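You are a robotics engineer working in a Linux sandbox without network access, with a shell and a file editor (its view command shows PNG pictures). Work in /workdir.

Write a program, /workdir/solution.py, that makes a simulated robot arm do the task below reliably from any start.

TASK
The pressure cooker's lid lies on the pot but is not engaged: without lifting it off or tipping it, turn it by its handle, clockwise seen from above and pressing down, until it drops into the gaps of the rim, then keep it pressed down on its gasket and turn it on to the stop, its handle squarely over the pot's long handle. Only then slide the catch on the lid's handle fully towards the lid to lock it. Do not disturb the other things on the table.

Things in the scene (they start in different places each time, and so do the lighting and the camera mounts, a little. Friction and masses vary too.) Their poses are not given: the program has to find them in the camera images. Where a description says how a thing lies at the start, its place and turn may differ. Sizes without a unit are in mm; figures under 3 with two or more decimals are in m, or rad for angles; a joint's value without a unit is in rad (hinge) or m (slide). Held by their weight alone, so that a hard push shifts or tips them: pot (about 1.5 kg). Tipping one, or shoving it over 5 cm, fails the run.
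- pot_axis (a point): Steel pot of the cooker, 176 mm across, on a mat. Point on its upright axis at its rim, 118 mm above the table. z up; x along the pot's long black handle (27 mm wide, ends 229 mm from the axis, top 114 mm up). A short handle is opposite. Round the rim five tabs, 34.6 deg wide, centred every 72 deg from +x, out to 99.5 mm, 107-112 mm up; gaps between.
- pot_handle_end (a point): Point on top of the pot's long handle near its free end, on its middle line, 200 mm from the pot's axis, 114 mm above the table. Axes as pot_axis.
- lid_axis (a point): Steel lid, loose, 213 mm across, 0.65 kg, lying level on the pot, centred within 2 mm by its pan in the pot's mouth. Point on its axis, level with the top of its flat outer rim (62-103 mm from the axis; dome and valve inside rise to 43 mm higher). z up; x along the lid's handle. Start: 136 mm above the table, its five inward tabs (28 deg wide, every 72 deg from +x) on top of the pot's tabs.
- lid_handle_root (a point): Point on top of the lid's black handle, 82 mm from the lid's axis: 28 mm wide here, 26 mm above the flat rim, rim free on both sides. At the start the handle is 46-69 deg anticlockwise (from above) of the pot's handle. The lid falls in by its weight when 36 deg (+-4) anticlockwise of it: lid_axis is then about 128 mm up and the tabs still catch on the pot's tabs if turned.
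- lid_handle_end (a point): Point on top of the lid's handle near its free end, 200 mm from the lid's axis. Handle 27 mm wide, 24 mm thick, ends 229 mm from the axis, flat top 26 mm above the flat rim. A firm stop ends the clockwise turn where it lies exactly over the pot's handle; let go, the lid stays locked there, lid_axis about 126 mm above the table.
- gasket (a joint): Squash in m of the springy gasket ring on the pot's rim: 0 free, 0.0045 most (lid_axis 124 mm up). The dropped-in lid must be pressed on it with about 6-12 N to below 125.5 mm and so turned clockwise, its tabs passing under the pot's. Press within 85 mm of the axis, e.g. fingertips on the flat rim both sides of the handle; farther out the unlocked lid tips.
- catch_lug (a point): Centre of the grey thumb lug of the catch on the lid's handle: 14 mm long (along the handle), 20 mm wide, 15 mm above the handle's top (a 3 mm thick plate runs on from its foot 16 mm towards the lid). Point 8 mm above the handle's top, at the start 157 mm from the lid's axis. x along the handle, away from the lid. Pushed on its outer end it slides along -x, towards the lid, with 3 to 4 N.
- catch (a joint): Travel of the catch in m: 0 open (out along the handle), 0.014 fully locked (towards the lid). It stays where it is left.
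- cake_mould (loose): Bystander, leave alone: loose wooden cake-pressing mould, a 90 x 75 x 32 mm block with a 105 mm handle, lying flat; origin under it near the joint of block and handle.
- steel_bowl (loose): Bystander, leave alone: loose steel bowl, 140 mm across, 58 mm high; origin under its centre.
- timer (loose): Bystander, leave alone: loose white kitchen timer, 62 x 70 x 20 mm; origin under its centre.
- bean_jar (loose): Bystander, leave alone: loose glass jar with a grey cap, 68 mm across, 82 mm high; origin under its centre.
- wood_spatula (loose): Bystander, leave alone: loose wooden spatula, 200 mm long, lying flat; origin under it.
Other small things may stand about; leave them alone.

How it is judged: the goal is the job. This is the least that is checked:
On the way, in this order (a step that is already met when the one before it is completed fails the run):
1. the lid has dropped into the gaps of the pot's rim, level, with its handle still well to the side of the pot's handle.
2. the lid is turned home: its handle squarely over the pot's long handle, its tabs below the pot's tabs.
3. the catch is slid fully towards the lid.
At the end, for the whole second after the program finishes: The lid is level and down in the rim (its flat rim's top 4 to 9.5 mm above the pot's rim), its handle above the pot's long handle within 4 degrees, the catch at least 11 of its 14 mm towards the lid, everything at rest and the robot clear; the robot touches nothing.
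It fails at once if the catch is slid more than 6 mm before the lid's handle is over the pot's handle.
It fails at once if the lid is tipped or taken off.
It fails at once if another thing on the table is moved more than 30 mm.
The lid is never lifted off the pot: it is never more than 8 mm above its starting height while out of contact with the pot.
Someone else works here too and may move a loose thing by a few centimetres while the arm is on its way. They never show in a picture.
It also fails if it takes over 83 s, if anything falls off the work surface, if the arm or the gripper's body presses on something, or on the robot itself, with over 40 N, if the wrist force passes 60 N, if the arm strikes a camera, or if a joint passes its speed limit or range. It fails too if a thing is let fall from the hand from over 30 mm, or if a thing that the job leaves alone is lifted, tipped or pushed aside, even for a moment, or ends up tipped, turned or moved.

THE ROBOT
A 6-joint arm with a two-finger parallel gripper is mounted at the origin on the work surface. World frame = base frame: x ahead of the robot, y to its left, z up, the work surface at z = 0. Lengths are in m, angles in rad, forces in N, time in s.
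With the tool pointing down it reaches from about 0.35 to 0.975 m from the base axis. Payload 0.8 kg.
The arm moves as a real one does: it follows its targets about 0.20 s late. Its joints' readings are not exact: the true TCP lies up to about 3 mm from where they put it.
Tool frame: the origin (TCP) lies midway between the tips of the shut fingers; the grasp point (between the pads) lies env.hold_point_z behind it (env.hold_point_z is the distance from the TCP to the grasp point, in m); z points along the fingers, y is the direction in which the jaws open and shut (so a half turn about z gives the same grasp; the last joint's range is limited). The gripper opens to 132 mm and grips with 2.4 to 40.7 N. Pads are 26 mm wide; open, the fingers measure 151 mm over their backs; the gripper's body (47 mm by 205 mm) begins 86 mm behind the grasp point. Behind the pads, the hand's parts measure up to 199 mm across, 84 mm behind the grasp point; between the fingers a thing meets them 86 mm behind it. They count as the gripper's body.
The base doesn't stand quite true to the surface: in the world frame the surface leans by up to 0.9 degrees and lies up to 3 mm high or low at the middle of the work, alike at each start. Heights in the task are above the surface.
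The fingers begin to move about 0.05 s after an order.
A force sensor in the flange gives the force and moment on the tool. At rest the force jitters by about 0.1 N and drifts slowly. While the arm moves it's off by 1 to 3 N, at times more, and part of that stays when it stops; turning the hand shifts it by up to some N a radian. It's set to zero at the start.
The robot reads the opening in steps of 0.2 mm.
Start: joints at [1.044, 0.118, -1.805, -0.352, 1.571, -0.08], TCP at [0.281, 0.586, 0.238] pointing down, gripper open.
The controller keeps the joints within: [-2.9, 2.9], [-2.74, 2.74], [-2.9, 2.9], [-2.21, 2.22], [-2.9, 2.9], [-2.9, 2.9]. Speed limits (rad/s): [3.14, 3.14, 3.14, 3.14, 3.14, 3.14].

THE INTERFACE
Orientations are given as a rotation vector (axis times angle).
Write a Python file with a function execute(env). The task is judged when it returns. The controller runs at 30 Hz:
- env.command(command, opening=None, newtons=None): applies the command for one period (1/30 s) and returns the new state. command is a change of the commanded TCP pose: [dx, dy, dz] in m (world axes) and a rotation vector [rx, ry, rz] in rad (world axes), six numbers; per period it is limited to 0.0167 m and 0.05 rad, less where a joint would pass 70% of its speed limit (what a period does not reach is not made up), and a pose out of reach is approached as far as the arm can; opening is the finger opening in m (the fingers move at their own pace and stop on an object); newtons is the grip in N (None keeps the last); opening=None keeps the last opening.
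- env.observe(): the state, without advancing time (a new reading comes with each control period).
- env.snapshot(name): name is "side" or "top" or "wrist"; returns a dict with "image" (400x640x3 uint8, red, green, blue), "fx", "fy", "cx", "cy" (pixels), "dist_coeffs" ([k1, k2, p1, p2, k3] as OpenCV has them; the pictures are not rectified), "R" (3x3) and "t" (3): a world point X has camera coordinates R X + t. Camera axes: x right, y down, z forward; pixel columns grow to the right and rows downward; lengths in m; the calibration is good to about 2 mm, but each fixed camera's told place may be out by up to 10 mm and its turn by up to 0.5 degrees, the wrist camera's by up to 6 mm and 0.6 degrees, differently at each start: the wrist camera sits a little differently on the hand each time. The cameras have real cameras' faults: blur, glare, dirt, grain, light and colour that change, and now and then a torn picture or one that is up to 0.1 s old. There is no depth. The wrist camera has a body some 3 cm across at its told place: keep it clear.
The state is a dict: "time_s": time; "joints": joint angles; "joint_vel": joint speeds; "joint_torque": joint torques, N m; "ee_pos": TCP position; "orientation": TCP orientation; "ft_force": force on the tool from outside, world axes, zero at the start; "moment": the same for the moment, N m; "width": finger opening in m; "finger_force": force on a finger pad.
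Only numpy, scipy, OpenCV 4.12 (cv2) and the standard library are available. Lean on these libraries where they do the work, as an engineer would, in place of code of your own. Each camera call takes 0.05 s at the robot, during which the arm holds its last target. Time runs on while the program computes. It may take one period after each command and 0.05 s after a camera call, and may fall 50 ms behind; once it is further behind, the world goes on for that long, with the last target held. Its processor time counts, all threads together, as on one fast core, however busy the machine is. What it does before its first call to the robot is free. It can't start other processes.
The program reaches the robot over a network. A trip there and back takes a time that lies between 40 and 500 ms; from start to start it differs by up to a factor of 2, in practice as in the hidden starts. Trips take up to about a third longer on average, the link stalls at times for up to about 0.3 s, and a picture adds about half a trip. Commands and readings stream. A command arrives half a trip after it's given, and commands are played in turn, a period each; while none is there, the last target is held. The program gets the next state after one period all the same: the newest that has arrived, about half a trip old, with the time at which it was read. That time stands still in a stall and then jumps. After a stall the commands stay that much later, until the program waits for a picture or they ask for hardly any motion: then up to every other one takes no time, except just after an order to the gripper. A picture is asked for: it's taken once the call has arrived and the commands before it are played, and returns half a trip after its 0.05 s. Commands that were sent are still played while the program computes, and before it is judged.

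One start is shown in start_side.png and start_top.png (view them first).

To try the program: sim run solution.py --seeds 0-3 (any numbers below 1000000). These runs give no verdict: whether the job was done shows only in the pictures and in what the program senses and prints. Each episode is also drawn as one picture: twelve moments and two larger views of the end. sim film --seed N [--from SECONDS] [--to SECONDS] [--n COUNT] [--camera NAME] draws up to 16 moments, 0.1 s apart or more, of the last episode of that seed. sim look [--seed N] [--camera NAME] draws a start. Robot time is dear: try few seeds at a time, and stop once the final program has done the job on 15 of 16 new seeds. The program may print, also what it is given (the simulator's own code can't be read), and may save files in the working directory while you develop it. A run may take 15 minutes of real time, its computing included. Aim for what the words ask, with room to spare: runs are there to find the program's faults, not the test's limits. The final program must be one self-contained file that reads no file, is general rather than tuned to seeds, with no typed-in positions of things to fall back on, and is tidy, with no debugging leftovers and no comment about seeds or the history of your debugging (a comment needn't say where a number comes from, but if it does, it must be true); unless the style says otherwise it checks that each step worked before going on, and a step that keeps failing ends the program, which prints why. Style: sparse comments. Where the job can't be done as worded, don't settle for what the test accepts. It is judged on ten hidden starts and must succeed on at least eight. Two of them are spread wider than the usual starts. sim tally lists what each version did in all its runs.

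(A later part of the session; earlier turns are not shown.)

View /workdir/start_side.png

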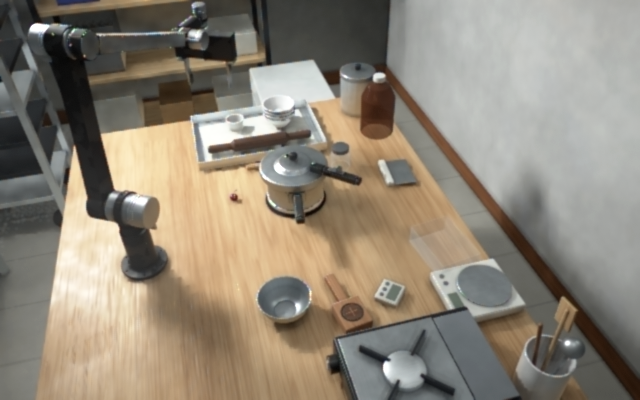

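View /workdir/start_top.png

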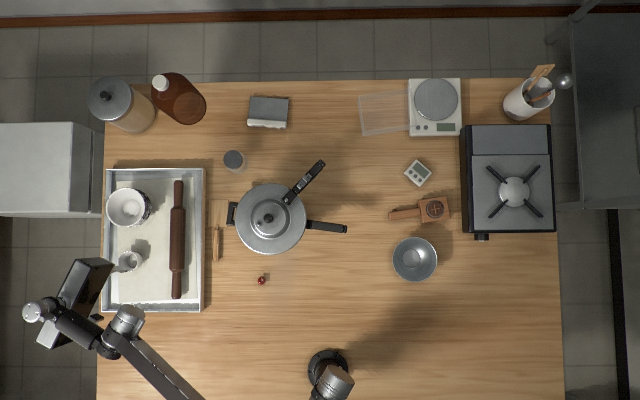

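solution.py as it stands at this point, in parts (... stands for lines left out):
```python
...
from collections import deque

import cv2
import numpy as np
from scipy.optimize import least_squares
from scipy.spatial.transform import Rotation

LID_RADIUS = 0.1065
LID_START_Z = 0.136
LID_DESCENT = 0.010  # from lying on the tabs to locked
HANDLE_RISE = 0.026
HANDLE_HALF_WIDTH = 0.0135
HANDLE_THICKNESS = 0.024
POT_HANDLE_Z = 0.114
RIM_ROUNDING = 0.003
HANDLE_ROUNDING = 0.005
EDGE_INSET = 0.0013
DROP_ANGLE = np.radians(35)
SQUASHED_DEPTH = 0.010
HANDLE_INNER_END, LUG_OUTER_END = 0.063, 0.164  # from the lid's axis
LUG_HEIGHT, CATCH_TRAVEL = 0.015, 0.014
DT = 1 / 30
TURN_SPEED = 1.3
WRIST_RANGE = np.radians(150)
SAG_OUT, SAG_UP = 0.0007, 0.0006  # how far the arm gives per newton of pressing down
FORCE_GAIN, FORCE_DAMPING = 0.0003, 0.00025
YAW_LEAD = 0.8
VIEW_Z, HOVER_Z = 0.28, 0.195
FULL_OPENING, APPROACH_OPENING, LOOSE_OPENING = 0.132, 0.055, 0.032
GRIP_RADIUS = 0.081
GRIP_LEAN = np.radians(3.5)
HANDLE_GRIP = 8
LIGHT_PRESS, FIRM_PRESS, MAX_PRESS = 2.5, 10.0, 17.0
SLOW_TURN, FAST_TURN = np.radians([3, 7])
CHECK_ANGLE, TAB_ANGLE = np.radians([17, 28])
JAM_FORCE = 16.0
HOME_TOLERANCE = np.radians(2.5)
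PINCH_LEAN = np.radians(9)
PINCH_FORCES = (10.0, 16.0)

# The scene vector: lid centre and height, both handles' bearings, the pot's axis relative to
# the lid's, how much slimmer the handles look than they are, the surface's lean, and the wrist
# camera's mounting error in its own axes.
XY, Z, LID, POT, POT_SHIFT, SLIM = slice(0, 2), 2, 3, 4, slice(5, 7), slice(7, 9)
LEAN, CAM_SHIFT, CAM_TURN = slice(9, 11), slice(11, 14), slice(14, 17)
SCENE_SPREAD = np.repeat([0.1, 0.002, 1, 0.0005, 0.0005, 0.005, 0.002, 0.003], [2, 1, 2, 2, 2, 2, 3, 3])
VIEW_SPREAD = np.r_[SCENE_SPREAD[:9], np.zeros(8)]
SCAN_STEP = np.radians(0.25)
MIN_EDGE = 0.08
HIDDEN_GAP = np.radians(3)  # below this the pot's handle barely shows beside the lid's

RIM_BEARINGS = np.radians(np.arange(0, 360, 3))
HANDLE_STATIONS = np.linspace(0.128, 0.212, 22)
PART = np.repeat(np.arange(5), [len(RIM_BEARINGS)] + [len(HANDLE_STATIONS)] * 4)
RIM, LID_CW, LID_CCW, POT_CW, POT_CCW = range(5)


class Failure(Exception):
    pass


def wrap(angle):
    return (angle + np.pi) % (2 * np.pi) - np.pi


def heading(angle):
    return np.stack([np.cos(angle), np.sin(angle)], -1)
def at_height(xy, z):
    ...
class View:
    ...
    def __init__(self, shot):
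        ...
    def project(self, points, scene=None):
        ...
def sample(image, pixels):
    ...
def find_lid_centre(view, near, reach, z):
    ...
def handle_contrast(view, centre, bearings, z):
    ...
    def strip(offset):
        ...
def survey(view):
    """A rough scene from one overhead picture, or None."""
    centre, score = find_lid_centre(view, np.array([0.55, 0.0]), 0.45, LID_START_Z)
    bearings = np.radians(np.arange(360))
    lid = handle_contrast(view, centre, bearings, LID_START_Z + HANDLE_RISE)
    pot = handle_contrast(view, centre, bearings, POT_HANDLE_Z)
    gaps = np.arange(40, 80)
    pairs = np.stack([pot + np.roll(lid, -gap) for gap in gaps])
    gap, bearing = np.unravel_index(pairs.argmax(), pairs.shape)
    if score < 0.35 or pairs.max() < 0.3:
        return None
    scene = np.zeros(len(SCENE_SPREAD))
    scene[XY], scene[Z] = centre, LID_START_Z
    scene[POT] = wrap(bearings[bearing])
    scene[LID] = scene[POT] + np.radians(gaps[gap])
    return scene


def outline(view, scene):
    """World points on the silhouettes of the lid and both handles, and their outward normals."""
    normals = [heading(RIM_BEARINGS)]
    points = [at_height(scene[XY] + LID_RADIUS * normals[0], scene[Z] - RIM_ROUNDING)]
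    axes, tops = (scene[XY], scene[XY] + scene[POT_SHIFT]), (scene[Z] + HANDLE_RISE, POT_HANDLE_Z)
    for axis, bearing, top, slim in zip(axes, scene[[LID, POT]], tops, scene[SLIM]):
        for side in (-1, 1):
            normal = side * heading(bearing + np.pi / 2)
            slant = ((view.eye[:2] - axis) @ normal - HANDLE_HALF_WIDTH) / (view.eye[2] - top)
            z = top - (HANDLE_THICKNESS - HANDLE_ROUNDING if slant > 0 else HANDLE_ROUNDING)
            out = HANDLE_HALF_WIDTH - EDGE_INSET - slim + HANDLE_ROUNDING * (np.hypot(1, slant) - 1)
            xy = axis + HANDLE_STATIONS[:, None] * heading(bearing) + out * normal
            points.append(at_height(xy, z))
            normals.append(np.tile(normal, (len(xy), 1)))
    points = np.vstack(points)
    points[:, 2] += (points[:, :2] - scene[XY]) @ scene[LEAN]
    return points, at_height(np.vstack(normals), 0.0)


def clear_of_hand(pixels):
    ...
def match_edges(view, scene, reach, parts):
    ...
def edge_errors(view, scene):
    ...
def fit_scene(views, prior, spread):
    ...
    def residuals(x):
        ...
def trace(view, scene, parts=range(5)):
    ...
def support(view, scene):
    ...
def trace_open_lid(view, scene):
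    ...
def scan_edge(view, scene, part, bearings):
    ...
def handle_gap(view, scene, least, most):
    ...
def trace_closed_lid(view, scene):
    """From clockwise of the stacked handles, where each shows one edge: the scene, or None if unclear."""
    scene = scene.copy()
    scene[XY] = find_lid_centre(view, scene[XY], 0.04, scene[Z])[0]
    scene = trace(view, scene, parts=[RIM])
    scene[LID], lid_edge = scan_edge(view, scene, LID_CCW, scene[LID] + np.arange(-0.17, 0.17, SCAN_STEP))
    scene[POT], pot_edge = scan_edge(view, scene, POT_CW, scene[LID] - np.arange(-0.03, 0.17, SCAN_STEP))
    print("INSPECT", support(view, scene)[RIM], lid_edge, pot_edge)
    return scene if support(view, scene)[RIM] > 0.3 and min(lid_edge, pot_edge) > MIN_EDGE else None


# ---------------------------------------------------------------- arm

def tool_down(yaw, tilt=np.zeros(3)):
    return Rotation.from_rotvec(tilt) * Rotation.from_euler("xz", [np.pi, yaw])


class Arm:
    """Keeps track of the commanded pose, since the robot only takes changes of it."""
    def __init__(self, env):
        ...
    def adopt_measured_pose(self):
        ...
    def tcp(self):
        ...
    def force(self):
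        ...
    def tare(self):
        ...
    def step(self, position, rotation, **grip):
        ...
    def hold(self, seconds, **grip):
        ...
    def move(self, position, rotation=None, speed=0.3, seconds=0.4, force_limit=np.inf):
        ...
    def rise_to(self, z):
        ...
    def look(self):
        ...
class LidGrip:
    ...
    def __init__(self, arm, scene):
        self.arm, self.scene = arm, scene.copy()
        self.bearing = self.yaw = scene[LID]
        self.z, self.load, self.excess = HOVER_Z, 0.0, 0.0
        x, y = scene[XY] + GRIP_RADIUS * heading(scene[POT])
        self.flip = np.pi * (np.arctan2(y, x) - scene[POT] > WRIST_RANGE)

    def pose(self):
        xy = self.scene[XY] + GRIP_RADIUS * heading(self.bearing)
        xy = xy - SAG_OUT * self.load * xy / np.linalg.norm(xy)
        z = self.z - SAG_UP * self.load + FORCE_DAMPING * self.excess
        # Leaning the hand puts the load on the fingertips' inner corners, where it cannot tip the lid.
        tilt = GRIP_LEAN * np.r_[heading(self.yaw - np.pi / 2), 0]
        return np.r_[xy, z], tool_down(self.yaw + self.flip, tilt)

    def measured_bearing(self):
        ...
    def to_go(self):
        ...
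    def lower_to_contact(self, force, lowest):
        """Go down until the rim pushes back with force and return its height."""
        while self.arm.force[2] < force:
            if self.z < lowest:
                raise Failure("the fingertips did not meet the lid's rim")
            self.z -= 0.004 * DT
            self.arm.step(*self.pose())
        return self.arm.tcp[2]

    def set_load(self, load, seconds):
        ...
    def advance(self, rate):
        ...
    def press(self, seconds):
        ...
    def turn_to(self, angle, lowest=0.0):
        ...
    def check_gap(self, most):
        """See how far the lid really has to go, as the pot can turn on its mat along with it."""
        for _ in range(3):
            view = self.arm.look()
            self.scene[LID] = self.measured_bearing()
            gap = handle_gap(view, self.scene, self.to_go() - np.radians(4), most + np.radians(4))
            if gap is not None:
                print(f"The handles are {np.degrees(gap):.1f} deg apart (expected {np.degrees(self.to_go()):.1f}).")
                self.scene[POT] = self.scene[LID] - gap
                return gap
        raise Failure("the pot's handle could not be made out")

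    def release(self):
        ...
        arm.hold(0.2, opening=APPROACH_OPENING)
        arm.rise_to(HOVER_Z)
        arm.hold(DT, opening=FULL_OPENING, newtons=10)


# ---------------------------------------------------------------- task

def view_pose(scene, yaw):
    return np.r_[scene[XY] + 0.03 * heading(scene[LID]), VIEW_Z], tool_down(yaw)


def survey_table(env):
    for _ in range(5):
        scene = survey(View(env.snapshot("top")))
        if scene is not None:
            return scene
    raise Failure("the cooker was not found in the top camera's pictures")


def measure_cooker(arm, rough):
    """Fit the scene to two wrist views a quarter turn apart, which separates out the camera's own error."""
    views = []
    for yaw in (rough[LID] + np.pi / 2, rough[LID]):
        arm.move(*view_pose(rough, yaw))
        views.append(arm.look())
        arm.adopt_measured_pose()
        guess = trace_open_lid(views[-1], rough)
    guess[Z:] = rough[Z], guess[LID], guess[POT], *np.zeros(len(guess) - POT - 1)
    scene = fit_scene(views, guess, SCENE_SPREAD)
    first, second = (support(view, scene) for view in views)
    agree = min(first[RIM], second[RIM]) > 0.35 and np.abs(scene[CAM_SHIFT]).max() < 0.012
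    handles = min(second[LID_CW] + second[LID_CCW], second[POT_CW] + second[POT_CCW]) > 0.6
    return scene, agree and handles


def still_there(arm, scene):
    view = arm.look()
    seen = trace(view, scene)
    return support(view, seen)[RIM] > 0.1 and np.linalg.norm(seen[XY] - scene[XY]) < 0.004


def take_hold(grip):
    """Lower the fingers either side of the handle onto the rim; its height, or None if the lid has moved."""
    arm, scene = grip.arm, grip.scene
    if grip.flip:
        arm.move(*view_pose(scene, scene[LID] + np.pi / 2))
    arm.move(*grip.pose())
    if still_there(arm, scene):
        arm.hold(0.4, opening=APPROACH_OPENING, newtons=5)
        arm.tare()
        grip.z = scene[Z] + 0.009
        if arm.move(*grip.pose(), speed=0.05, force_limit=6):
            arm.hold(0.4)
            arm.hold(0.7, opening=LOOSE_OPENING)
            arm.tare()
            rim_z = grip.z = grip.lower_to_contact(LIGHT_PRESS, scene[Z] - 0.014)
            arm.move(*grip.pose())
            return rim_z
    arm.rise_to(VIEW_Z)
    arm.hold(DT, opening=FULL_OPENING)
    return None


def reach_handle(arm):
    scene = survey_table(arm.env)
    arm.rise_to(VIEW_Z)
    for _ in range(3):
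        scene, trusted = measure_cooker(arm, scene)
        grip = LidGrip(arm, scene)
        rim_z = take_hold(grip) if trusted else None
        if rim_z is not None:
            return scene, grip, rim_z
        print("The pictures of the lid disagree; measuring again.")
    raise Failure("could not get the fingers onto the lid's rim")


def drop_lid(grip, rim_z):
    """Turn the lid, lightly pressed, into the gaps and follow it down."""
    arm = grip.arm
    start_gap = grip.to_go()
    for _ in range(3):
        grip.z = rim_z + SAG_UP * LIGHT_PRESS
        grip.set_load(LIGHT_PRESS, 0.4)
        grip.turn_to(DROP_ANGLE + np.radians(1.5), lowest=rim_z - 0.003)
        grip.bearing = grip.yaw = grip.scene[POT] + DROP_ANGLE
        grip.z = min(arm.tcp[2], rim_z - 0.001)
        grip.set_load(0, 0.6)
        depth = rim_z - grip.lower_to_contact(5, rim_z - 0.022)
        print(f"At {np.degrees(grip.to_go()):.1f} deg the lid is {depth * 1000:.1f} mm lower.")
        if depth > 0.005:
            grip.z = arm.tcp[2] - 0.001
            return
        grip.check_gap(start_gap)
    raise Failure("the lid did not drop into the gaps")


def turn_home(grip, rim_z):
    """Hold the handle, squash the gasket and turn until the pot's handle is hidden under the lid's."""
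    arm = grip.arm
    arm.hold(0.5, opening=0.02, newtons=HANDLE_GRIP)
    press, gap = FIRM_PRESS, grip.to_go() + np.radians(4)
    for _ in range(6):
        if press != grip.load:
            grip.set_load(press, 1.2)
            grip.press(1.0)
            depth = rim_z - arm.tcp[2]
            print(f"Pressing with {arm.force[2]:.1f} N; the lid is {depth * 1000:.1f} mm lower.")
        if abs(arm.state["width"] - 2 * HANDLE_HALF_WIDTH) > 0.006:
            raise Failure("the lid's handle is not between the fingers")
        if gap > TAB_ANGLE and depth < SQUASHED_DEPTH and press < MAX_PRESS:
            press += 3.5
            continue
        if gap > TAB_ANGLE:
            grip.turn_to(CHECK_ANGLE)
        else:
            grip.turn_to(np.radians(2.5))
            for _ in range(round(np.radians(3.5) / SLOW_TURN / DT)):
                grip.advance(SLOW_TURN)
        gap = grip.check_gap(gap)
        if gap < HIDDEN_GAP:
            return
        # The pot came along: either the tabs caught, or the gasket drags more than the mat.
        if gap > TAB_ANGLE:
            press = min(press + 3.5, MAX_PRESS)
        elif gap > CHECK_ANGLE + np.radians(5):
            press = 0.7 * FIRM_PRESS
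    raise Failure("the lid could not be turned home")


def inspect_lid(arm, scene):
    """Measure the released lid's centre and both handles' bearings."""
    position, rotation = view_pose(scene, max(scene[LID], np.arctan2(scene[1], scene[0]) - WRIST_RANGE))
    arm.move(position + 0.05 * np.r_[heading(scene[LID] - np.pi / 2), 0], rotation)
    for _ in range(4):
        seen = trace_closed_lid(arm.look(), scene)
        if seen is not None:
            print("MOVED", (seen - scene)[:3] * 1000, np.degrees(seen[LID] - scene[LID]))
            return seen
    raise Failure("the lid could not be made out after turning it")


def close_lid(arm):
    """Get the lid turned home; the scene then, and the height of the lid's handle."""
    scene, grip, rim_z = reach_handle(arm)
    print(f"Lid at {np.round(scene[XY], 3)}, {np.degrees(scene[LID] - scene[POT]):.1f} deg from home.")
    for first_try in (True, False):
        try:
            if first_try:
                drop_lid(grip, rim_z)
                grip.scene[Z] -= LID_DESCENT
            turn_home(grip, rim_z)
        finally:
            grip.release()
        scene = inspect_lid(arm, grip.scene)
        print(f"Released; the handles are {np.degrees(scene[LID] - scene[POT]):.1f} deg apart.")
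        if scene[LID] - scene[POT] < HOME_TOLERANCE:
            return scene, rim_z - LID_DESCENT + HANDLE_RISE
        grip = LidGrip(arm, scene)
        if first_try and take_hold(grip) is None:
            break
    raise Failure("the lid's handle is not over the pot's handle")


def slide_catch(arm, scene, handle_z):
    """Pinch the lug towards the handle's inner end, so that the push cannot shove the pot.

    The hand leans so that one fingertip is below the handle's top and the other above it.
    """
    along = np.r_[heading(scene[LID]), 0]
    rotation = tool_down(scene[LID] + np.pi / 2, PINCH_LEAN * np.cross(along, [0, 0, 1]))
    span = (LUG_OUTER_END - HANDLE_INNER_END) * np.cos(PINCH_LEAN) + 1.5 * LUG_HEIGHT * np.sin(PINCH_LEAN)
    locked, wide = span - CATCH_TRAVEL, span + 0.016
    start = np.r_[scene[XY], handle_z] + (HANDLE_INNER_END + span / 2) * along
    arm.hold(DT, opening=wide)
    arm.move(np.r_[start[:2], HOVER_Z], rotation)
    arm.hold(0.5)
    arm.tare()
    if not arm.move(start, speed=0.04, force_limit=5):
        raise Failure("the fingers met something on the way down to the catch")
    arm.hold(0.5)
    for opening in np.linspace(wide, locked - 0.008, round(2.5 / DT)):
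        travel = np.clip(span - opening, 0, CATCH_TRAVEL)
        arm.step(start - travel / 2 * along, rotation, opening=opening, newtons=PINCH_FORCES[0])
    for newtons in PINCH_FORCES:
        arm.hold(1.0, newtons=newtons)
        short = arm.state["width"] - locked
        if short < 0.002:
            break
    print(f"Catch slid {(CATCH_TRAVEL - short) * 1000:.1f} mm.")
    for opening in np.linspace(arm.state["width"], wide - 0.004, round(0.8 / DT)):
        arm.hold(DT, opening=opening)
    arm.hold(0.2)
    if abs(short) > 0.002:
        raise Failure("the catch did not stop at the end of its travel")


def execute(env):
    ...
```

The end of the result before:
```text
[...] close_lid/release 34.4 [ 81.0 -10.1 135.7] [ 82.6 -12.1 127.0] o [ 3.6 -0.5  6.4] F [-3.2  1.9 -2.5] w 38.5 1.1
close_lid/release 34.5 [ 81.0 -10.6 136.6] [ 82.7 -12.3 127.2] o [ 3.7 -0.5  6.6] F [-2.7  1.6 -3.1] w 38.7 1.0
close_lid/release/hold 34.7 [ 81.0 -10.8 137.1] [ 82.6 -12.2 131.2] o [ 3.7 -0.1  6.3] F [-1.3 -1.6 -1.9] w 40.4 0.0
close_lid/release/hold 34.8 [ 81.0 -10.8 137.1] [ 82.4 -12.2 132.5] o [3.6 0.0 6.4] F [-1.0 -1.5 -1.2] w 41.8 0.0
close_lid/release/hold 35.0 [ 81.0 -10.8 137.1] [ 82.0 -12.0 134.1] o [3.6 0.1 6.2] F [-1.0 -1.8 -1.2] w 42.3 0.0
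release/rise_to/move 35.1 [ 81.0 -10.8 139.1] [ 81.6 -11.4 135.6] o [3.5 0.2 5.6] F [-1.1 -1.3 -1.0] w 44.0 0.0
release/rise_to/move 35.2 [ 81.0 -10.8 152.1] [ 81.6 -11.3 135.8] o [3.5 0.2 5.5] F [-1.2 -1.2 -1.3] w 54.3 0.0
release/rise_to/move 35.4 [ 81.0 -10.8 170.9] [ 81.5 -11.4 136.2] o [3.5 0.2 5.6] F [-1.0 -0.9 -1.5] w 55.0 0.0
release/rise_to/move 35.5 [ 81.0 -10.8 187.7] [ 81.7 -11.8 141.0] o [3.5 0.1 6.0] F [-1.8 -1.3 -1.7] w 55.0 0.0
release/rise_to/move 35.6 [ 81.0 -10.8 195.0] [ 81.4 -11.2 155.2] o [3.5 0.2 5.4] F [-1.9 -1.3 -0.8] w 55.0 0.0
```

```bash
cd /workdir; python3 - <<'E'
s=open('solution.py').read()
def rep(a,b):
    global s
    assert s.count(a)==1,(a,s.count(a)); s=s.replace(a,b)
def between(a,b,new):
    global s
    i=s.index(a); j=s.index(b,i); s=s[:i]+new+s[j:]
between('LID_RADIUS =','# The scene vector','''# The cooker; radii are from the lid's axis.
LID_RADIUS = 0.1065
LID_START_Z = 0.136
LID_DESCENT = 0.010
SQUASHED_DEPTH = 0.010
GASKET_REBOUND = 0.002
HANDLE_RISE = 0.026
HANDLE_HALF_WIDTH = 0.0135
HANDLE_THICKNESS = 0.024
HANDLE_INNER_END = 0.063
POT_HANDLE_Z = 0.114
LUG_OUTER_END, LUG_HEIGHT, CATCH_TRAVEL = 0.164, 0.015, 0.014
RIM_ROUNDING, HANDLE_ROUNDING, EDGE_INSET = 0.003, 0.005, 0.0013

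# Angles between the two handles.
DROP_ANGLE = np.radians(35)
TAB_ANGLE = np.radians(28)  # below this the lid's tabs are under the pot's
CHECK_ANGLE = np.radians(17)
HIDDEN_GAP = np.radians(3)  # below this the pot's handle barely shows beside the lid's
HOME_TOLERANCE = np.radians(2.5)

# The arm and its motions.
DT = 1 / 30
TURN_SPEED = 1.3
WRIST_RANGE = np.radians(161)
SAG_OUT, SAG_UP = 0.0007, 0.0006  # how far the arm gives per newton of pressing down
FORCE_GAIN, FORCE_DAMPING = 0.0003, 0.00025
YAW_LEAD = 0.8
VIEW_Z, HOVER_Z = 0.28, 0.195
FULL_OPENING, APPROACH_OPENING, LOOSE_OPENING = 0.132, 0.055, 0.032
GRIP_RADIUS = 0.081
GRIP_LEAN, PINCH_LEAN = np.radians([3.5, 9])
SLOW_TURN, FAST_TURN = np.radians([3, 7])
LIGHT_PRESS, FIRM_PRESS, PRESS_STEP, MAX_PRESS = 2.5, 10.0, 3.5, 17.0
HANDLE_GRIP, JAM_FORCE = 8.0, 16.0
PINCH_FORCES = (10.0, 16.0)

''')
rep("HIDDEN_GAP = np.radians(3)  # below this the pot's handle barely shows beside the lid's\n\nRIM_B","\nRIM_B")
rep('''    print("INSPECT", support(view, scene)[RIM], lid_edge, pot_edge)\n''','')
rep('''            print("MOVED", (seen - scene)[:3] * 1000, np.degrees(seen[LID] - scene[LID]))\n''','')
rep('''def wrap(angle):''','''def make_scene(centre, lid, pot):
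    scene = np.zeros(len(SCENE_SPREAD))
    scene[XY], scene[Z], scene[LID], scene[POT] = centre, LID_START_Z, lid, pot
    return scene


def wrap(angle):''')
between("    scene = np.zeros(len(SCENE_SPREAD))\n    scene[XY], scene[Z] = centre","\n\ndef outline","    home = wrap(bearings[bearing])\n    return make_scene(centre, home + np.radians(gaps[gap]), home)\n")
between("def tool_down","class Arm",'''def tool_down(xy, z, yaw, lean=0.0, towards=0.0):
    """A pose with the fingers down, pointing by lean towards a bearing, and within the last joint's range."""
    base = np.arctan2(xy[1], xy[0])
    yaw = np.clip(yaw, base - WRIST_RANGE, base + WRIST_RANGE)
    tilt = Rotation.from_rotvec(lean * np.r_[heading(towards - np.pi / 2), 0])
    return np.r_[xy, z], tilt * Rotation.from_euler("xz", [np.pi, yaw])


''')
rep('''        x, y = scene[XY] + GRIP_RADIUS * heading(scene[POT])
        self.flip = np.pi * (np.arctan2(y, x) - scene[POT] > WRIST_RANGE)
''','')
rep('''        tilt = GRIP_LEAN * np.r_[heading(self.yaw - np.pi / 2), 0]
        return np.r_[xy, z], tool_down(self.yaw + self.flip, tilt)''','''        return tool_down(xy, z, self.yaw, GRIP_LEAN, self.yaw)''')
rep("while self.arm.force[2] < force:",'while self.arm.force[2] < force or self.arm.state["finger_force"] < 0.3:')
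rep('''                print(f"The handles are {np.degrees(gap):.1f} deg apart (expected {np.degrees(self.to_go()):.1f}).")''','''                print(f"The handles are {np.degrees(gap):.1f} deg apart.")''')
between("def view_pose","def survey_table",'''def view_pose(scene, yaw, clockwise=0.0):
    xy = scene[XY] + 0.03 * heading(scene[LID]) + clockwise * heading(scene[LID] - np.pi / 2)
    return tool_down(xy, VIEW_Z, yaw)


''')
between("def measure_cooker","def still_there",'''def measure_cooker(arm, rough):
    """Fit the scene to two wrist views a quarter turn apart, which separates out the camera's own error.

    Returns that scene (None if the views disagree) and a rough one from the later view.
    """
    views = []
    for yaw in (rough[LID] + np.pi / 2, rough[LID]):
        arm.move(*view_pose(rough, yaw))
        views.append(arm.look())
        arm.adopt_measured_pose()
        seen = trace_open_lid(views[-1], rough)
    latest = make_scene(seen[XY], seen[LID], seen[POT])
    scene = fit_scene(views, latest, SCENE_SPREAD)
    first, second = (support(view, scene) for view in views)
    agree = min(first[RIM], second[RIM]) > 0.35 and np.linalg.norm(scene[CAM_SHIFT][:2]) < 0.010
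    handles = min(second[LID_CW] + second[LID_CCW], second[POT_CW] + second[POT_CCW]) > 0.6
    if agree and handles:
        return scene, latest
    return None, latest if support(views[-1], seen)[RIM] > 0.35 else rough


''')
rep('''    if grip.flip:
        arm.move(*view_pose(scene, scene[LID] + np.pi / 2))
''','')
between("def reach_handle","def drop_lid",'''def reach_handle(arm):
    rough = survey_table(arm.env)
    arm.rise_to(VIEW_Z)
    for _ in range(4):
        scene, rough = measure_cooker(arm, rough)
        if scene is not None:
            grip = LidGrip(arm, scene)
            rim_z = take_hold(grip)
            if rim_z is not None:
                return grip, rim_z
        print("The pictures of the lid disagree; measuring again.")
    raise Failure("could not get the fingers onto the lid's rim")


''')
rep("press += 3.5","press += PRESS_STEP"); rep("press + 3.5","press + PRESS_STEP"); rep("press = 0.7 * FIRM_PRESS","press = FIRM_PRESS - PRESS_STEP + 0.5")
rep("press = FIRM_PRESS - PRESS_STEP + 0.5","press = 0.7 * FIRM_PRESS")
rep('''            for _ in range(round(np.radians(3.5) / SLOW_TURN / DT)):''','''            # The stop is hard to feel, as the pot yields on its mat: run a little past it instead.
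            for _ in range(round(np.radians(4.5) / SLOW_TURN / DT)):''')
between("    position, rotation = view_pose(scene, max(","    for _ in range(4):\n        seen = trace_closed","    arm.move(*view_pose(scene, scene[LID], clockwise=0.05))\n")
rep('''    scene, grip, rim_z = reach_handle(arm)
    print(f"Lid at {np.round(scene[XY], 3)}, {np.degrees(scene[LID] - scene[POT]):.1f} deg from home.")''','''    grip, rim_z = reach_handle(arm)
    print(f"Lid at {np.round(grip.scene[XY], 3)}, {np.degrees(grip.to_go()):.1f} deg from home.")''')
rep('''            turn_home(grip, rim_z)
''','''            turn_home(grip, rim_z)
            handle_z = arm.tcp[2] + GASKET_REBOUND + HANDLE_RISE
''')
rep("return scene, rim_z - LID_DESCENT + HANDLE_RISE","return scene, handle_z")
between("    along = np.r_[heading(scene[LID]), 0]","    arm.hold(0.5)\n    arm.tare()\n    if not arm.move(start",'''    span = (LUG_OUTER_END - HANDLE_INNER_END) * np.cos(PINCH_LEAN) + 1.5 * LUG_HEIGHT * np.sin(PINCH_LEAN)
    locked, wide = span - CATCH_TRAVEL, span + 0.016

    def pose(z, travel=0.0):
        xy = scene[XY] + (HANDLE_INNER_END + (span - travel) / 2) * heading(scene[LID])
        return tool_down(xy, z, scene[LID] + np.pi / 2, PINCH_LEAN, scene[LID])

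    arm.hold(DT, opening=wide)
    arm.move(*pose(HOVER_Z))
''')
rep("arm.move(start, speed=0.04","arm.move(*pose(handle_z), speed=0.04")
rep("arm.step(start - travel / 2 * along, rotation, opening","arm.step(*pose(handle_z, travel), opening")
open('solution.py','w').write(s)
E
cat solution.py p_dbg.py > dbg.py; sim run dbg.py --seeds 20-27 | tee last.txt | grep -v drawn
```

```text
seed 20: ran (52.19 s, 0.11 s of it while the program computed)
  peaks (forces smoothed over 0.04 s; joint_speed as a share of its limit): {'wrist_N': 11.12, 'joint_speed': 0.43}
  printed:
    Lid at [0.47  0.102], 68.6 deg from home.
    At 34.8 deg the lid is 10.8 mm lower.
    Pressing with 10.4 N; the lid is 12.1 mm lower.
    The handles are 17.5 deg apart.
    The handles are 0.0 deg apart.
    Released; the handles are -0.7 deg apart.
    Catch slid 13.7 mm.
    The lid is closed and locked.
    data/r_217181765.pkl
seed 21: ran (45.93 s, 0.12 s of it while the program computed)
  peaks (forces smoothed over 0.04 s; joint_speed as a share of its limit): {'wrist_N': 13.84, 'joint_speed': 0.45}
  printed:
    Lid at [0.544 0.124], 48.4 deg from home.
    At 34.8 deg the lid is 10.4 mm lower.
    Pressing with 11.9 N; the lid is 12.5 mm lower.
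    The handles are 16.7 deg apart.
    The handles are 0.0 deg apart.
    Released; the handles are -0.7 deg apart.
    Catch slid 13.2 mm.
    The lid is closed and locked.
    data/r_217158041.pkl
seed 22: ran (50.78 s, 0.12 s of it while the program computed)
  peaks (forces smoothed over 0.04 s; joint_speed as a share of its limit): {'wrist_N': 10.67, 'joint_speed': 0.42}
  printed:
    Lid at [ 0.476 -0.085], 64.9 deg from home.
    At 34.6 deg the lid is 10.2 mm lower.
    Pressing with 10.4 N; the lid is 12.0 mm lower.
    The handles are 17.4 deg apart.
    The handles are 0.0 deg apart.
    Released; the handles are -1.0 deg apart.
    Catch slid 13.4 mm.
    The lid is closed and locked.
    data/r_217182158.pkl
seed 23: ran (47.88 s, 0.07 s of it while the program computed)
  peaks (forces smoothed over 0.04 s; joint_speed as a share of its limit): {'wrist_N': 11.15, 'joint_speed': 0.44}
  printed:
    Lid at [0.617 0.12 ], 51.8 deg from home.
    At 35.3 deg the lid is 10.6 mm lower.
    Pressing with 11.1 N; the lid is 12.3 mm lower.
    The handles are 16.5 deg apart.
    The handles are 0.0 deg apart.
    Released; the handles are -1.0 deg apart.
    Catch slid 13.4 mm.
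    The lid is closed and locked.
    data/r_217159156.pkl
seed 24: ran (49.48 s, 0.11 s of it while the program computed)
  peaks (forces smoothed over 0.04 s; joint_speed as a share of its limit): {'wrist_N': 10.9, 'joint_speed': 0.43}
  printed:
    Lid at [ 0.49  -0.082], 47.7 deg from home.
    At 35.7 deg the lid is 10.4 mm lower.
    Pressing with 9.3 N; the lid is 12.1 mm lower.
    The handles are 17.0 deg apart.
    The handles are 0.0 deg apart.
    Released; the handles are 0.0 deg apart.
    Catch slid 13.7 mm.
    The lid is closed and locked.
    data/r_217318054.pkl
seed 25: ran (50.91 s)
  peaks (forces smoothed over 0.04 s; joint_speed as a share of its limit): {'wrist_N': 10.33, 'joint_speed': 0.43}
  printed:
    Lid at [ 0.481 -0.113], 64.1 deg from home.
    At 34.9 deg the lid is 10.5 mm lower.
    Pressing with 9.7 N; the lid is 12.1 mm lower.
    The handles are 17.8 deg apart.
    The handles are 0.0 deg apart.
    Released; the handles are 0.3 deg apart.
    Catch slid 13.7 mm.
    The lid is closed and locked.
    data/r_217323056.pkl
seed 26: ran (47.63 s, 0.06 s of it while the program computed)
  peaks (forces smoothed over 0.04 s; joint_speed as a share of its limit): {'wrist_N': 11.1, 'joint_speed': 0.41}
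  printed:
    Lid at [0.445 0.065], 49.7 deg from home.
    At 35.0 deg the lid is 11.0 mm lower.
    Pressing with 9.8 N; the lid is 12.0 mm lower.
    The handles are 16.8 deg apart.
    The handles are 0.0 deg apart.
    Released; the handles are 0.0 deg apart.
    Catch slid 13.7 mm.
    The lid is closed and locked.
    data/r_217339161.pkl
seed 27: ran (47.7 s, 0.07 s of it while the program computed)
  peaks (forces smoothed over 0.04 s; joint_speed as a share of its limit): {'wrist_N': 10.54, 'joint_speed': 0.44}
  printed:
    Lid at [0.539 0.042], 50.7 deg from home.
    At 35.3 deg the lid is 9.6 mm lower.
    Pressing with 10.4 N; the lid is 12.3 mm lower.
    The handles are 17.9 deg apart.
    The handles are 0.0 deg apart.
    Released; the handles are 0.3 deg apart.
    Catch slid 13.7 mm.
    The lid is closed and locked.
    data/r_217330890.pkl
8 run
```

```bash
cd /workdir; cat > an.py <<'E'
from solution import *
import pickle,sys
np.set_printoptions(precision=2,suppress=True,linewidth=200)
T=[];U=[]
for f in sys.argv[1:]:
    SC,shots,log=pickle.load(open(f,'rb')); W=[s for n,_,s in shots if n=='wrist']; tops=[s for n,_,s in shots if n=='top']
    rough=survey(View(tops[0])); sc=SC[0]
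    def meas(shift):
        S=[dict(W[0],t=W[0]['t']+W[0]['R']@np.r_[shift,0]),W[1]]; V=[View(s) for s in S]
        for v in V: seen=trace_open_lid(v,rough)
        s=fit_scene(V,make_scene(seen[XY],seen[LID],seen[POT]),SCENE_SPREAD)
        return s,[support(v,s) for v in V]
    s,(a,b)=meas([0,0]); v=View(W[2]); h=trace(v,sc)
    print(f,'rough err',(rough-sc)[:2]*1e3,np.degrees(rough-sc)[3:5],'home %.0f'%np.degrees(sc[POT]),'cam',s[CAM_SHIFT]*1e3,a[0].round(2),b,'hover',support(v,h)[0].round(2),(h-sc)[:2]*1e3,'q6 %.0f'%np.degrees(max(l[3]['joints'][5] for l in log)))
    print('    moved:',[(np.linalg.norm(s[CAM_SHIFT][:2]*1e3).round(1).item(),min(x[0] for x in q).round(2).item()) for s,q in map(meas,([.02,0],[0,.02],[-.02,0],[0,-.02]))])
    T.append((np.clip(W[-1]['image'][60:300,170:470,::-1]/np.percentile(W[-1]['image'],99),0,1)**.7*255).astype('u1'))
    g=[t['image'][60:330,130:480].mean(2)/t['image'].mean()*90 for t in (tops[0],tops[-1])]
    U.append(np.clip(np.dstack([g[1],g[1],g[0]]),0,255).astype('u1'))
T=[cv2.resize(t,(480,384)) for t in T];U=[cv2.resize(t,(480,370)) for t in U]
cv2.imwrite('m.png',np.vstack([np.hstack(X[i:i+4]) for X in (T,U) for i in (0,4)]))
E
OMP_NUM_THREADS=1 python3 an.py $(grep -o 'data/r.*pkl' last.txt)
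```

View /workdir/m.png

```text
data/r_217181765.pkl rough err [-4.3  -8.96] [-0.32  0.12] home -81 cam [-1.3   2.15 -0.4 ] 0.84 [0.82 1.   0.95 1.   1.  ] hover 0.14 [-0.64 -1.57] q6 87
    moved: [(11.6, 0.82), (14.2, 0.82), (11.3, 0.82), (9.1, 0.82)]
data/r_217158041.pkl rough err [6.46 5.2 ] [-0.5  -0.12] home -116 cam [-0.14  0.23  0.07] 0.86 [0.83 1.   0.86 1.   1.  ] hover 0.14 [-0.7  -0.03] q6 128
    moved: [(12.0, 0.83), (11.3, 0.83), (11.6, 0.83), (10.9, 0.83)]
data/r_217182158.pkl rough err [-4.12 -4.65] [-0.64 -1.6 ] home -70 cam [-0.3   2.37  1.7 ] 0.85 [0.82 1.   1.   1.   0.86] hover 0.14 [-1.3  -1.05] q6 52
    moved: [(10.1, 0.82), (13.7, 0.82), (12.5, 0.82), (9.6, 0.82)]
data/r_217159156.pkl rough err [ -0.99 -12.09] [-0.63 -0.59] home -114 cam [-0.2   3.6  -1.72] 0.85 [0.75 1.   0.91 1.   0.95] hover 0.12 [-0.5  -0.25] q6 124
    moved: [(13.9, 0.75), (14.8, 0.75), (11.1, 0.75), (8.1, 0.75)]
data/r_217318054.pkl rough err [-8.51  9.73] [ 0.56 -1.02] home -82 cam [-5.19 -2.93  0.57] 0.85 [0.88 0.86 0.86 1.   0.91] hover 0.16 [-1.35 -0.56] q6 66
    moved: [(17.0, 0.85), (11.1, 0.85), (6.0, 0.85), (14.1, 0.85)]
data/r_217323056.pkl rough err [-9.4  -0.56] [0.38 0.39] home -93 cam [-4.17  2.45  0.76] 0.84 [0.86 0.95 0.95 0.95 1.  ] hover 0.15 [-1.93 -0.35] q6 74
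    moved: [(15.6, 0.84), (15.5, 0.83), (8.8, 0.84), (8.4, 0.83)]
data/r_217339161.pkl rough err [-11.9    0.81] [-0.45  0.16] home -66 cam [-2.14  5.04  1.19] 0.82 [0.72 0.95 0.95 1.   1.  ] hover 0.15 [-1.24  0.02] q6 66
    moved: [(12.3, 0.72), (17.3, 0.72), (12.9, 0.72), (6.3, 0.72)]
data/r_217330890.pkl rough err [ 4.8  -5.58] [-0.34 -0.04] home -97 cam [2.49 0.49 1.65] 0.81 [0.78 1.   1.   1.   0.73] hover 0.14 [-0.56 -0.16] q6 98
    moved: [(9.3, 0.77), (12.1, 0.78), (14.4, 0.78), (11.1, 0.78)]
```

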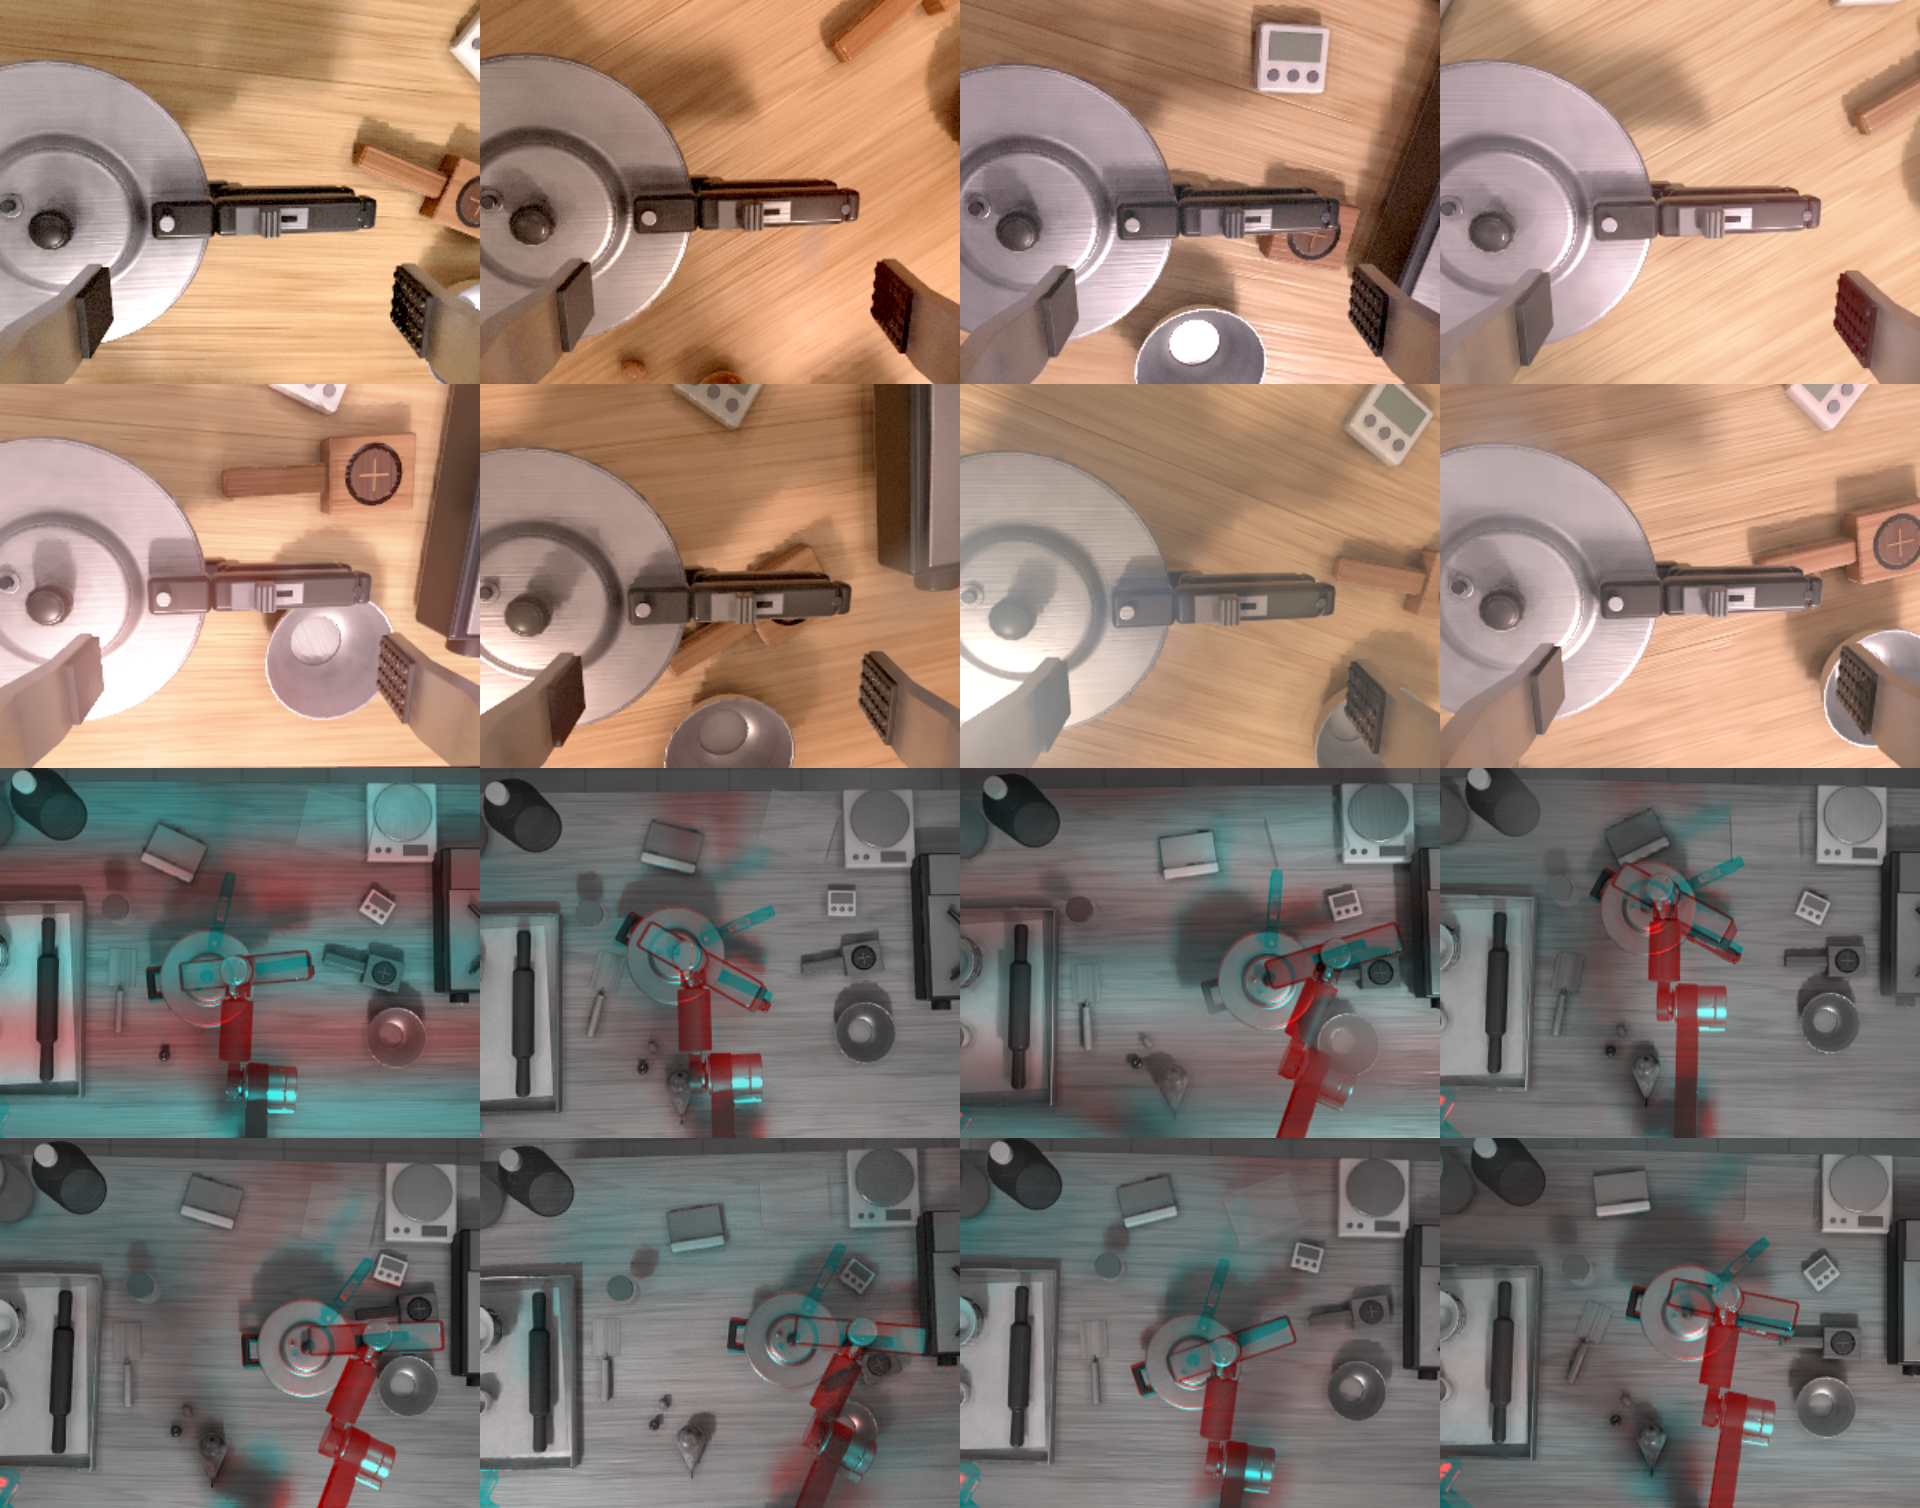

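```bash
cd /workdir; python3 - <<'E'
s=open('solution.py').read()
def rep(a,b):
    global s
    assert s.count(a)==1,(a,s.count(a)); s=s.replace(a,b)
rep("Fit the scene to two wrist views a quarter turn apart, which separates out the camera's own error.","Fit the scene to wrist views at three turns of the hand, which separates out the camera's own error.")
rep("from the later view","from the last view")
rep("for yaw in (rough[LID] + np.pi / 2, rough[LID]):","for yaw in rough[LID] + np.radians([110, 55, 0]):")
rep('''    first, second = (support(view, scene) for view in views)
    agree = min(first[RIM], second[RIM]) > 0.35 and np.linalg.norm(scene[CAM_SHIFT][:2]) < 0.010
    handles = min(second[LID_CW] + second[LID_CCW], second[POT_CW] + second[POT_CCW]) > 0.6
''','''    found = np.array([support(view, scene) for view in views])
    agree = found[:, RIM].min() > 0.45 and np.linalg.norm(scene[CAM_SHIFT][:2]) < 0.010
    handles = min(found[:, [LID_CW, LID_CCW]].sum(), found[:, [POT_CW, POT_CCW]].sum()) > 1.2
''')
rep('''    return support(view, seen)[RIM] > 0.1 and np.linalg.norm(seen[XY] - scene[XY]) < 0.004''','''    found = support(view, seen)
    in_sight = found[RIM] > 0.05 and found[LID_CW] + found[LID_CCW] > 0.6
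    return in_sight and np.linalg.norm(seen[XY] - scene[XY]) < 0.005''')
open('solution.py','w').write(s)
E
(cat solution.py p_dbg.py; echo "WRIST_RANGE=np.radians(120)") > t1.py
(cat solution.py p_dbg.py; cat <<'E'
_st=survey_table
def survey_table(env):
    s=_st(env); s[XY]+=[.025,-.025]; s[[LID,POT]]+=.2; return s
E
) > t2.py
sim run t1.py --seeds 21-21 | tee last.txt; sim run t2.py --seeds 28-30 | tee -a last.txt | grep -v drawn
python3 - <<'E'
s=open('an.py').read()
s=s.replace("S=[dict(W[0],t=W[0]['t']+W[0]['R']@np.r_[shift,0]),W[1]]","S=[dict(w,t=w['t']+w['R']@np.r_[shift,0]*(i<K)) for i,w in enumerate(W[:3])]").replace("def meas(shift):","def meas(shift,K=1):")
s=s.replace("s,(a,b)=meas([0,0]); v=View(W[2])","s,Q=meas([0,0]); Q=np.array(Q); a=Q.min(0); b=Q.sum(0); v=View(W[3])").replace("support(v,h)[0].round(2)","support(v,h)[:3]")
s=s.replace("map(meas,([.02,0],[0,.02],[-.02,0],[0,-.02]))","map(meas,([.02,0],[0,.02],[-.02,0],[0,-.02])*2,[1]*4+[2]*4)").replace("for i in (0,4)","for i in (0,)")
open('an.py','w').write(s)
E
OMP_NUM_THREADS=1 python3 an.py $(grep -o 'data/r.*pkl' last.txt)
```

```text
seed 21: ran (48.06 s, 0.07 s of it while the program computed)
  peaks (forces smoothed over 0.04 s; joint_speed as a share of its limit): {'wrist_N': 11.36, 'joint_speed': 0.39}
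  printed:
    Lid at [0.544 0.124], 49.4 deg from home.
    At 35.3 deg the lid is 10.3 mm lower.
    Pressing with 10.4 N; the lid is 12.2 mm lower.
    The handles are 17.3 deg apart.
    The handles are 3.7 deg apart.
    The handles are 3.3 deg apart.
    The handles are 0.0 deg apart.
    Stopped: the lid could not be made out after turning it.
    data/r_217590384.pkl
seed 21 drawn, picture: /workdir/pics/film_40_21.png
1 run
seed 28: ran (52.48 s, 0.12 s of it while the program computed)
  peaks (forces smoothed over 0.04 s; joint_speed as a share of its limit): {'wrist_N': 11.08, 'joint_speed': 0.44}
  printed:
    Lid at [0.552 0.04 ], 68.1 deg from home.
    At 35.7 deg the lid is 10.6 mm lower.
    Pressing with 10.5 N; the lid is 12.4 mm lower.
    The handles are 19.1 deg apart.
    The handles are 0.0 deg apart.
    Released; the handles are -0.5 deg apart.
    Catch slid 13.7 mm.
    The lid is closed and locked.
    data/r_217805024.pkl
seed 29: ran (50.31 s, 0.07 s of it while the program computed)
  peaks (forces smoothed over 0.04 s; joint_speed as a share of its limit): {'wrist_N': 10.95, 'joint_speed': 0.44}
  printed:
    Lid at [0.459 0.14 ], 55.2 deg from home.
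    At 35.2 deg the lid is 10.1 mm lower.
    Pressing with 10.5 N; the lid is 12.3 mm lower.
    The handles are 18.4 deg apart.
    The handles are 0.0 deg apart.
    Released; the handles are -0.2 deg apart.
    Catch slid 13.7 mm.
    The lid is closed and locked.
    data/r_217789601.pkl
seed 30: ran (49.63 s, 0.08 s of it while the program computed)
  peaks (forces smoothed over 0.04 s; joint_speed as a share of its limit): {'wrist_N': 9.87, 'joint_speed': 0.43}
  printed:
    Lid at [0.453 0.131], 48.6 deg from home.
    At 35.6 deg the lid is 10.0 mm lower.
    Pressing with 9.6 N; the lid is 11.9 mm lower.
    The handles are 18.2 deg apart.
    The handles are 0.0 deg apart.
    Released; the handles are 0.3 deg apart.
    Catch slid 13.9 mm.
    The lid is closed and locked.
    data/r_217784578.pkl
3 run
data/r_217590384.pkl rough err [6.42 5.14] [-0.47 -0.18] home -116 cam [-0.44  0.36 -0.5 ] 0.83 [2.52 1.77 0.91 1.82 2.32] hover [0.14 1.   1.  ] [-0.75 -0.2 ] q6 117
    moved: [(5.9, 0.07), (8.2, 0.1), (6.6, 0.08), (7.0, 0.08), (12.3, 0.05), (9.6, 0.08), (14.5, 0.04), (8.7, 0.08)]
data/r_217805024.pkl rough err [-5.04  5.2 ] [-0.14 -0.79] home -120 cam [-2.5  -3.08  1.69] 0.68 [2.18 2.36 2.55 2.73 2.73] hover [0.12 1.   1.  ] [-1.04 -0.04] q6 125
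    moved: [(12.8, 0.03), (6.2, 0.03), (7.1, 0.03), (10.7, 0.03), (12.9, 0.01), (10.1, 0.08), (8.2, 0.01), (14.4, 0.08)]
data/r_217789601.pkl rough err [-2.2  -5.15] [-0.01 -0.62] home -101 cam [-0.85  4.   -0.59] 0.65 [2.14 2.36 1.59 2.91 2.  ] hover [0.13 0.95 0.95] [-1.34 -0.58] q6 117
    moved: [(9.9, 0.1), (10.7, 0.04), (11.9, 0.08), (4.3, 0.02), (10.7, 0.03), (15.4, 0.08), (10.8, 0.01), (7.3, 0.07)]
data/r_217784578.pkl rough err [-7.84 -8.48] [0.15 0.36] home -75 cam [-1.37  3.28  2.66] 0.74 [2.36 2.45 1.91 2.77 2.27] hover [0.15 1.   1.  ] [-1.3  -0.68] q6 86
    moved: [(10.2, 0.07), (5.9, 0.02), (11.3, 0.09), (3.6, 0.01), (9.8, 0.06), (14.7, 0.09), (9.9, 0.06), (8.8, 0.07)]
```

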